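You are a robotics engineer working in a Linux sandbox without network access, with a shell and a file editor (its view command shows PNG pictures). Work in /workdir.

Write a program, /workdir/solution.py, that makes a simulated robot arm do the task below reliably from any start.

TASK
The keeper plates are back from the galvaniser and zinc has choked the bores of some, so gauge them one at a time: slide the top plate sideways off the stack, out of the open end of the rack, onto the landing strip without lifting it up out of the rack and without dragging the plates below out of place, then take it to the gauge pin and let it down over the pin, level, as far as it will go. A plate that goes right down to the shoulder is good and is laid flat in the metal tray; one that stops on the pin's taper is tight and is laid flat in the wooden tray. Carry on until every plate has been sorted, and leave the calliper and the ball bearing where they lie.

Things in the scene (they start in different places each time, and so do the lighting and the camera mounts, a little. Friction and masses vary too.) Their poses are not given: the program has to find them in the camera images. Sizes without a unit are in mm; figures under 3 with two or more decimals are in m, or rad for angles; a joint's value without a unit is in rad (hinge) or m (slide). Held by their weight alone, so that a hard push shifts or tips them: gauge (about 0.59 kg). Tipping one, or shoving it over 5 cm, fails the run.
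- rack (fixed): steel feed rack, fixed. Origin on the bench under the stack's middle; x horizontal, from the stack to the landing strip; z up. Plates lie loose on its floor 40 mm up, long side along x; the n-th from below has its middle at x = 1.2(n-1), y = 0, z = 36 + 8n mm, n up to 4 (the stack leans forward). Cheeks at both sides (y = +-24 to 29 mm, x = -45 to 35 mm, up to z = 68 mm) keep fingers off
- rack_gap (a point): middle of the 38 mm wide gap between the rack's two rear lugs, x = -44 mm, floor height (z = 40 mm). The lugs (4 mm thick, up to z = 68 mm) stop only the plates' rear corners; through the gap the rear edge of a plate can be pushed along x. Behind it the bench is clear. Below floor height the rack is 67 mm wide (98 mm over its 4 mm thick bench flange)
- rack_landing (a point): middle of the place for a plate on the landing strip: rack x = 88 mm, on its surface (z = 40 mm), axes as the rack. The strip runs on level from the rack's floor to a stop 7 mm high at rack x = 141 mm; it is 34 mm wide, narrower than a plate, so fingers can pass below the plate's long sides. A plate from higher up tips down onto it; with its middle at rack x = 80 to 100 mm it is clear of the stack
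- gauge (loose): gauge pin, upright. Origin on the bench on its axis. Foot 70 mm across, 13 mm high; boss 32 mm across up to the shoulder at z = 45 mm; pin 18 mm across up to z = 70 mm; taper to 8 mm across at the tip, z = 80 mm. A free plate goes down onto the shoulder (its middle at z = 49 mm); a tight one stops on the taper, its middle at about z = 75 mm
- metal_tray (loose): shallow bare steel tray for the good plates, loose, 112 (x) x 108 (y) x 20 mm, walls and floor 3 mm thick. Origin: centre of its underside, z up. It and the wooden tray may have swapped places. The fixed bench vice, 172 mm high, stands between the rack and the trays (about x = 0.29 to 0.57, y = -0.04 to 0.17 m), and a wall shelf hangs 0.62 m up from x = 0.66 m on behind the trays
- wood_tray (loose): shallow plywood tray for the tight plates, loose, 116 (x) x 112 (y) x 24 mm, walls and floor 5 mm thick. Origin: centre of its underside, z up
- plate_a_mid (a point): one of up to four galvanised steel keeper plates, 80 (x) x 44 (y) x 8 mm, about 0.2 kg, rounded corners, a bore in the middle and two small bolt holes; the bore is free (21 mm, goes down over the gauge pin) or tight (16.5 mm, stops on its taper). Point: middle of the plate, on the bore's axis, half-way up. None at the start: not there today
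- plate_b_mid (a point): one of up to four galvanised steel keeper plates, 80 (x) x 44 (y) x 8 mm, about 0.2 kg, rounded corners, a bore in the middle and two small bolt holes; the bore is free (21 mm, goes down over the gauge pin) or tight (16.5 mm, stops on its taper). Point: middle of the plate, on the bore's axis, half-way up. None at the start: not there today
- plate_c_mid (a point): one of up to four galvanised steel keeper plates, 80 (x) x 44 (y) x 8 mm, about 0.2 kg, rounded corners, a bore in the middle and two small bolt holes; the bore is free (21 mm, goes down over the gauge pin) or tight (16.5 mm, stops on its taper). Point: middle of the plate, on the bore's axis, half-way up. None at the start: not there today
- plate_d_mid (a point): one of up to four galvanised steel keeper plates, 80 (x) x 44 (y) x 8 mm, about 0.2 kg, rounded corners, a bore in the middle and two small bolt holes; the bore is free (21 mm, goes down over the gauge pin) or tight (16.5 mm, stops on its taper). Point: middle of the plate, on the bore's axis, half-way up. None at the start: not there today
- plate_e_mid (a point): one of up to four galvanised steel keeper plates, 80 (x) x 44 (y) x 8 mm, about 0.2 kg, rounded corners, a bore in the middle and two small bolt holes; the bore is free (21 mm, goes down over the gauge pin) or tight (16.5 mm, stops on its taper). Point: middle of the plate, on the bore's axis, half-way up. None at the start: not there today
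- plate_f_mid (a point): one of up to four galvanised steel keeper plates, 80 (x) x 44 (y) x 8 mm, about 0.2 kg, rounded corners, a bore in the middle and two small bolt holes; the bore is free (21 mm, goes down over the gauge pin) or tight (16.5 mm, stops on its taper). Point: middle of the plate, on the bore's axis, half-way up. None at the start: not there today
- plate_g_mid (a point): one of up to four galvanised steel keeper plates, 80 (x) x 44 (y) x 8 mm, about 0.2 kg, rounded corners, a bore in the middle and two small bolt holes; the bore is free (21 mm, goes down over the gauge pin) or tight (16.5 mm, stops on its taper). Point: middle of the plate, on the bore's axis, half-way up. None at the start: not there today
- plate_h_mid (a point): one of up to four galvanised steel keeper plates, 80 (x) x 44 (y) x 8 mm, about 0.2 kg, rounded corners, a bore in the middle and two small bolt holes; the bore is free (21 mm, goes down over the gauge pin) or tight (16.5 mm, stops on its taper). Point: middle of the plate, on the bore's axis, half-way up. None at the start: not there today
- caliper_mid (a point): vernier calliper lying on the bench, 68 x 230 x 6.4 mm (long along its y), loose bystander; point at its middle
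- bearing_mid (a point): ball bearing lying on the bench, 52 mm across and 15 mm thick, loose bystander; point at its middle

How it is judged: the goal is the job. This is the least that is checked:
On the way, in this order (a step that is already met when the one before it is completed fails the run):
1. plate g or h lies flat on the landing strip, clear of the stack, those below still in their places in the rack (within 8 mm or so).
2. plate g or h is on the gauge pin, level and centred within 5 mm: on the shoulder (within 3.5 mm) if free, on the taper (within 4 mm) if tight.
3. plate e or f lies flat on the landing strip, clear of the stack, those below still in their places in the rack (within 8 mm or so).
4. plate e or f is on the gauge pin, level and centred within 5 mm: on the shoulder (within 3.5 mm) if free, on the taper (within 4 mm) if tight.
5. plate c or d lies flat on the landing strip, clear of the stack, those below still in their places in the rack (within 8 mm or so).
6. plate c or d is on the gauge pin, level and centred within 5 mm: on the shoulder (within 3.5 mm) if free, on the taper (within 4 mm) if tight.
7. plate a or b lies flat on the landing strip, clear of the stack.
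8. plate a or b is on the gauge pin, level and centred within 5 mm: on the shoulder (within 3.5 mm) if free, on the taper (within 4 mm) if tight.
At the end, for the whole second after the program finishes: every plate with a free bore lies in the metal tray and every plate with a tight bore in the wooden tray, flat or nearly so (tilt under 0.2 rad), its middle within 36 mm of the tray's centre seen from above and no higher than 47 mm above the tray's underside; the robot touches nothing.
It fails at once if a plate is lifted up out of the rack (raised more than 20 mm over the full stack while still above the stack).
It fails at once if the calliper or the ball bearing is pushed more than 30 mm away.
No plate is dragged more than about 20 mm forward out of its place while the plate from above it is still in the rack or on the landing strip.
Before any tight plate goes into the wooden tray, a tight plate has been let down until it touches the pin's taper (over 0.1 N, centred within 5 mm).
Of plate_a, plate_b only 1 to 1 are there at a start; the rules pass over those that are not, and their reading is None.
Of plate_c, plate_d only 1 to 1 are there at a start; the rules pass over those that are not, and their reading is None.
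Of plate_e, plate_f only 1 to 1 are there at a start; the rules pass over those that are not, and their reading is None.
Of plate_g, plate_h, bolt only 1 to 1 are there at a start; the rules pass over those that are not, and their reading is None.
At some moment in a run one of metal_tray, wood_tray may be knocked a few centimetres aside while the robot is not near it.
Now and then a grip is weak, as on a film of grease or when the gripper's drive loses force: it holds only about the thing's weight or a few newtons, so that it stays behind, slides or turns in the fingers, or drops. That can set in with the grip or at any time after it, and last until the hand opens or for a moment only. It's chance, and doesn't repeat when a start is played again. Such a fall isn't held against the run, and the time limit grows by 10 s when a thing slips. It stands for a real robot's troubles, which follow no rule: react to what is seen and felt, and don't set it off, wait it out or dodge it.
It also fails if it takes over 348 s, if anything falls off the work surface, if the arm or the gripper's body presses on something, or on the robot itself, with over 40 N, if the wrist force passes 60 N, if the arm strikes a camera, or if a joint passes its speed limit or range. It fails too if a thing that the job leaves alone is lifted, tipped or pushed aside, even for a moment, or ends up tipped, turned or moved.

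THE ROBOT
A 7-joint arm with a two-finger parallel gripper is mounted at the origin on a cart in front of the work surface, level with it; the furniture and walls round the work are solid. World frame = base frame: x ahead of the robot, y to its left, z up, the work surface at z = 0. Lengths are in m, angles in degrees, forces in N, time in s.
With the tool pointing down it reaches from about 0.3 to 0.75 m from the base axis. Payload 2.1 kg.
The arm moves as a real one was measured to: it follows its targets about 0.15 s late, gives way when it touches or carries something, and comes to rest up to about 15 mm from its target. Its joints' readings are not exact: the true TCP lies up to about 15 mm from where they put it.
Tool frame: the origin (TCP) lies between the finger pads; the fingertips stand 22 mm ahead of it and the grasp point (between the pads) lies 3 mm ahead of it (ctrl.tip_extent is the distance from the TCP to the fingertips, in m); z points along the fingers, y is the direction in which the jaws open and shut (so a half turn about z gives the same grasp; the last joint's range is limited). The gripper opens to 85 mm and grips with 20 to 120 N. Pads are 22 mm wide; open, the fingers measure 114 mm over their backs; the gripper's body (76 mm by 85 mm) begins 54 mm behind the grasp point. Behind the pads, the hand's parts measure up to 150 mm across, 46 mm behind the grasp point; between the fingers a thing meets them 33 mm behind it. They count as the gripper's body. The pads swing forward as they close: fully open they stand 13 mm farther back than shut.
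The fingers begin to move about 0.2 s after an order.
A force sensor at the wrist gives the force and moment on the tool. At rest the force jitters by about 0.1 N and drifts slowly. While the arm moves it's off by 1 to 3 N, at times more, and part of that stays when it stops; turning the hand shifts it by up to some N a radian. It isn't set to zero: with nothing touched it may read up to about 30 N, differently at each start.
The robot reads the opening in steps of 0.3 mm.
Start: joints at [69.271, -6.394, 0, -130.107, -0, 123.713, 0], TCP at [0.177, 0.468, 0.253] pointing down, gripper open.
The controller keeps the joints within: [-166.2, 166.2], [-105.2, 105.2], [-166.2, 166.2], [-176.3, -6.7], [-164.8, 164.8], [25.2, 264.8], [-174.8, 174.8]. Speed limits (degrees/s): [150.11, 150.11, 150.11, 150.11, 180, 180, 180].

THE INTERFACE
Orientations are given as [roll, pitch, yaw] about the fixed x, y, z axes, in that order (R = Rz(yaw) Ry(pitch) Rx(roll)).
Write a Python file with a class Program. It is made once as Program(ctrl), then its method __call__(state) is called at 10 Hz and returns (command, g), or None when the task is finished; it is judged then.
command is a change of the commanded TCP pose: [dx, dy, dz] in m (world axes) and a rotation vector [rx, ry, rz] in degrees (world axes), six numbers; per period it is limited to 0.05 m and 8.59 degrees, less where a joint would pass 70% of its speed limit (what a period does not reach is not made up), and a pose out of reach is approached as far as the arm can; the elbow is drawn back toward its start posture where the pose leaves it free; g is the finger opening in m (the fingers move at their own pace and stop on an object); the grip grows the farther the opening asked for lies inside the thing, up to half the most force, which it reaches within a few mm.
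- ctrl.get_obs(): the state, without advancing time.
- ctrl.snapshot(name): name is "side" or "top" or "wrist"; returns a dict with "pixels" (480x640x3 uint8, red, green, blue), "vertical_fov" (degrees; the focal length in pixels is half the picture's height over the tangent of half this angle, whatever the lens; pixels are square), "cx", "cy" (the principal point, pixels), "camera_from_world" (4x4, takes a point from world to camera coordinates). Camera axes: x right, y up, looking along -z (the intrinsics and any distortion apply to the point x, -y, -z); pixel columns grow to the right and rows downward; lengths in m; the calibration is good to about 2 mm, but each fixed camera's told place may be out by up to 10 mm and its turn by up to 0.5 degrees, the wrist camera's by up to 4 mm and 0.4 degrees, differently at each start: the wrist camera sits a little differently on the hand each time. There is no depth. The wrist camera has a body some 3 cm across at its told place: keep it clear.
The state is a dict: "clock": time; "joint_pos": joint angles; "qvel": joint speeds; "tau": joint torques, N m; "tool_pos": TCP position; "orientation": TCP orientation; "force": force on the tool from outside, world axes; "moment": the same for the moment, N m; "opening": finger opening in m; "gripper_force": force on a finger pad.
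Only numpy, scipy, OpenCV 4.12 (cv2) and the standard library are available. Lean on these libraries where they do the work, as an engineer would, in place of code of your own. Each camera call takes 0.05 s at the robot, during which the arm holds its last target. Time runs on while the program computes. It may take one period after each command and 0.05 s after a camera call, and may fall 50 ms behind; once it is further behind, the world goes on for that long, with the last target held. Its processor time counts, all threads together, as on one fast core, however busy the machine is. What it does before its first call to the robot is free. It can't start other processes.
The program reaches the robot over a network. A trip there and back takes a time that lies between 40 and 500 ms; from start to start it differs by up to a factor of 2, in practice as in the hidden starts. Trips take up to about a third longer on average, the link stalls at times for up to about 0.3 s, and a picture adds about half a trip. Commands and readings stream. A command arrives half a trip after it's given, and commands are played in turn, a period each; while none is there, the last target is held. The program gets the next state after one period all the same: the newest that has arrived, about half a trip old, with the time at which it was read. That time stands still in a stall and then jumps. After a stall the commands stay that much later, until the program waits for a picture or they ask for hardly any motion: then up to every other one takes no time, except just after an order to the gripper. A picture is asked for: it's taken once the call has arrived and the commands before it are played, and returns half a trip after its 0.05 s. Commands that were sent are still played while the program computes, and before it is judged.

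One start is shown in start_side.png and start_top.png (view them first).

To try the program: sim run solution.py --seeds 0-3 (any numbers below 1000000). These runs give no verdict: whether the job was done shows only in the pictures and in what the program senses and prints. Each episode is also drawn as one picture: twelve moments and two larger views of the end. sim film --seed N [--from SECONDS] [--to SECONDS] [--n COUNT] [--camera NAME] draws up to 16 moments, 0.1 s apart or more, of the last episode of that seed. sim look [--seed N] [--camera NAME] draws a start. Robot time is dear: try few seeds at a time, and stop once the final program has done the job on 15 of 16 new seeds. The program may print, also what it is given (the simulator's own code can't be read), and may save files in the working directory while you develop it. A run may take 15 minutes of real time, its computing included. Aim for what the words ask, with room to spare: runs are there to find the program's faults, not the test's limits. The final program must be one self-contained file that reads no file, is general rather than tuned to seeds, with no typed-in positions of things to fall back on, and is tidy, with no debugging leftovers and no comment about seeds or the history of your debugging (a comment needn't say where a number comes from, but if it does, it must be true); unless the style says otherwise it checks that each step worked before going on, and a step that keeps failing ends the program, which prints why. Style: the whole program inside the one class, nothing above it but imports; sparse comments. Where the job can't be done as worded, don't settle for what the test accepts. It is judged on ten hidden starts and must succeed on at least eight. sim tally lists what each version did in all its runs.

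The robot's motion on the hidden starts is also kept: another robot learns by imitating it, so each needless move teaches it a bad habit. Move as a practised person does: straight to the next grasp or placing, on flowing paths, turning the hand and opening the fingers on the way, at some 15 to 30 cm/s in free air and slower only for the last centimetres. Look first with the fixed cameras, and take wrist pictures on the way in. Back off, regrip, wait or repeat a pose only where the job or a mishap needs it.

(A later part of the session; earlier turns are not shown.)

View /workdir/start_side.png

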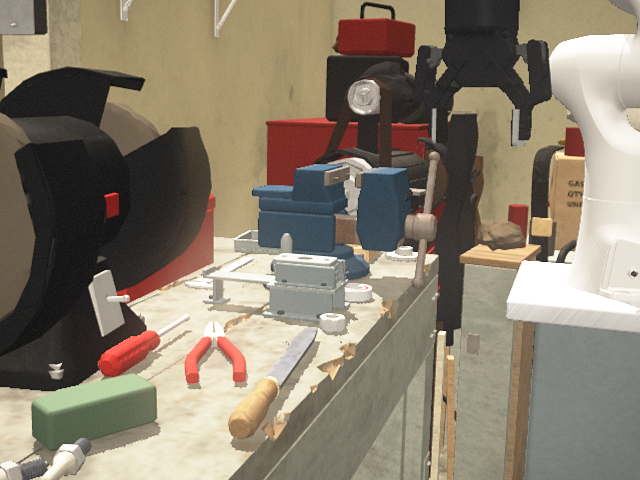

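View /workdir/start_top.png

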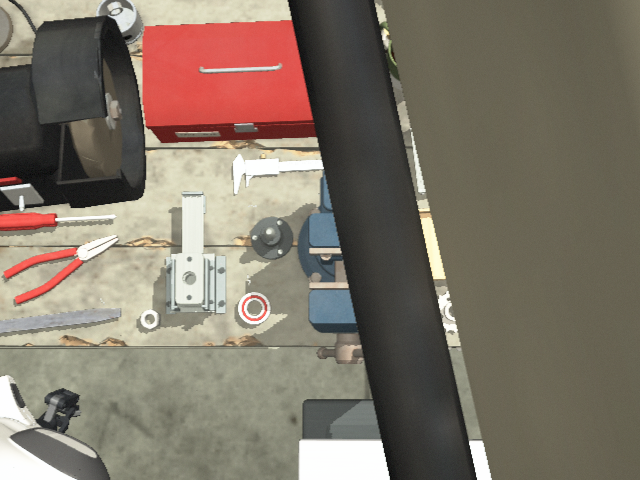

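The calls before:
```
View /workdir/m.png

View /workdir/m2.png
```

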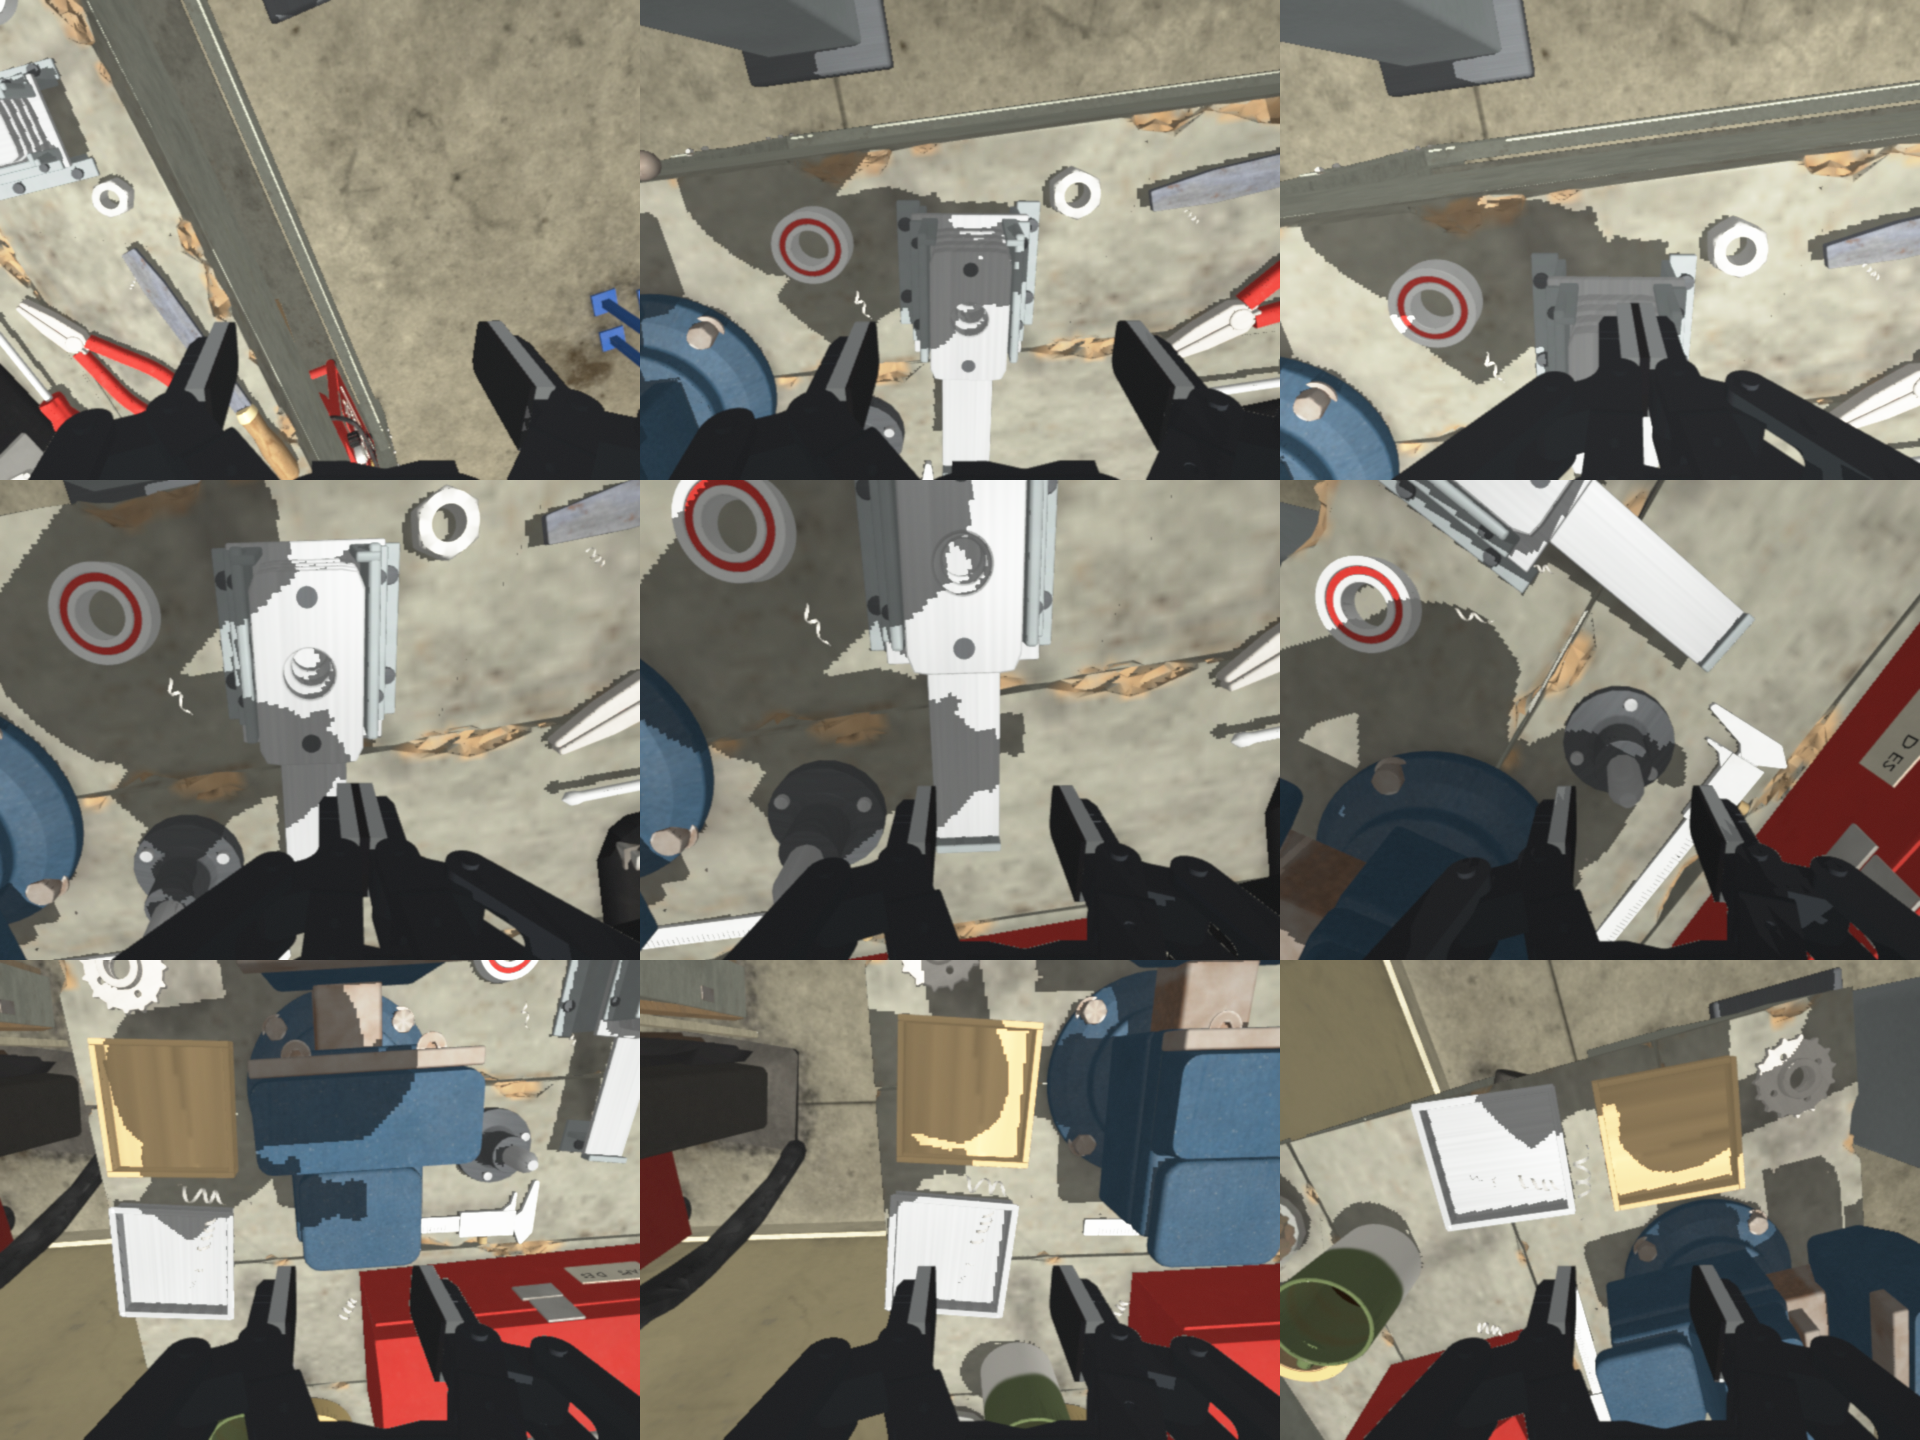

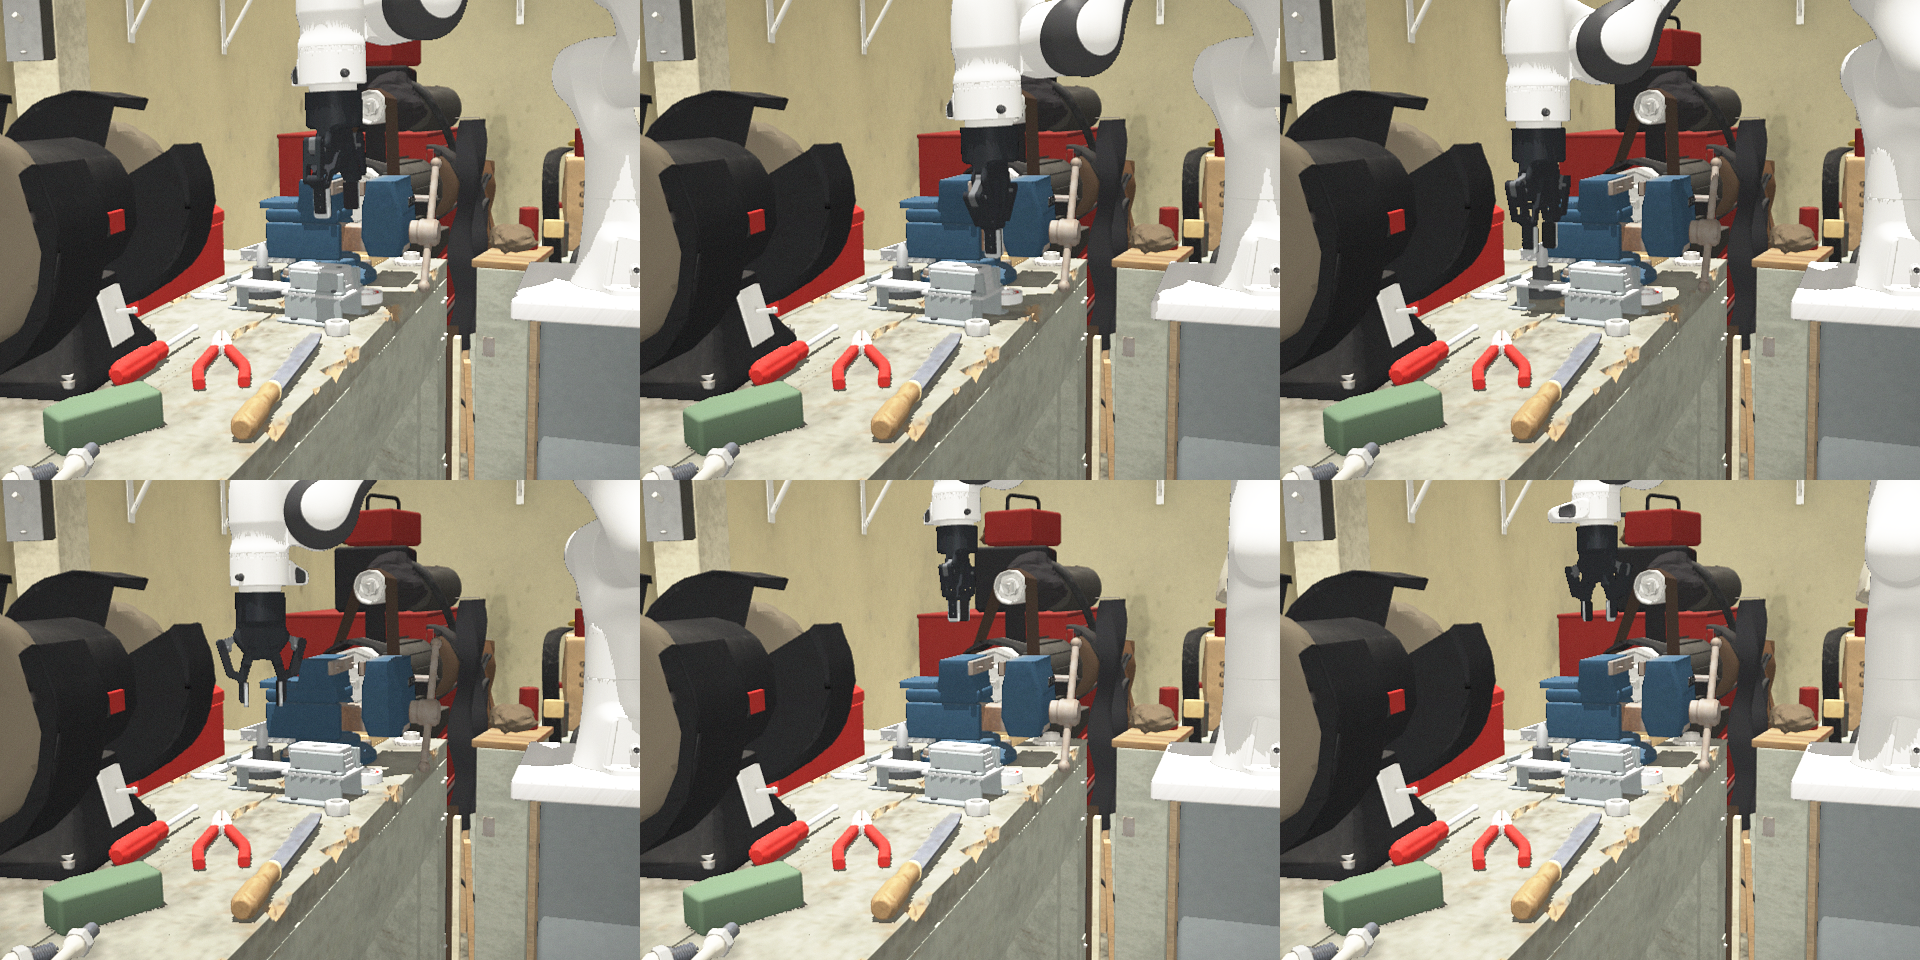

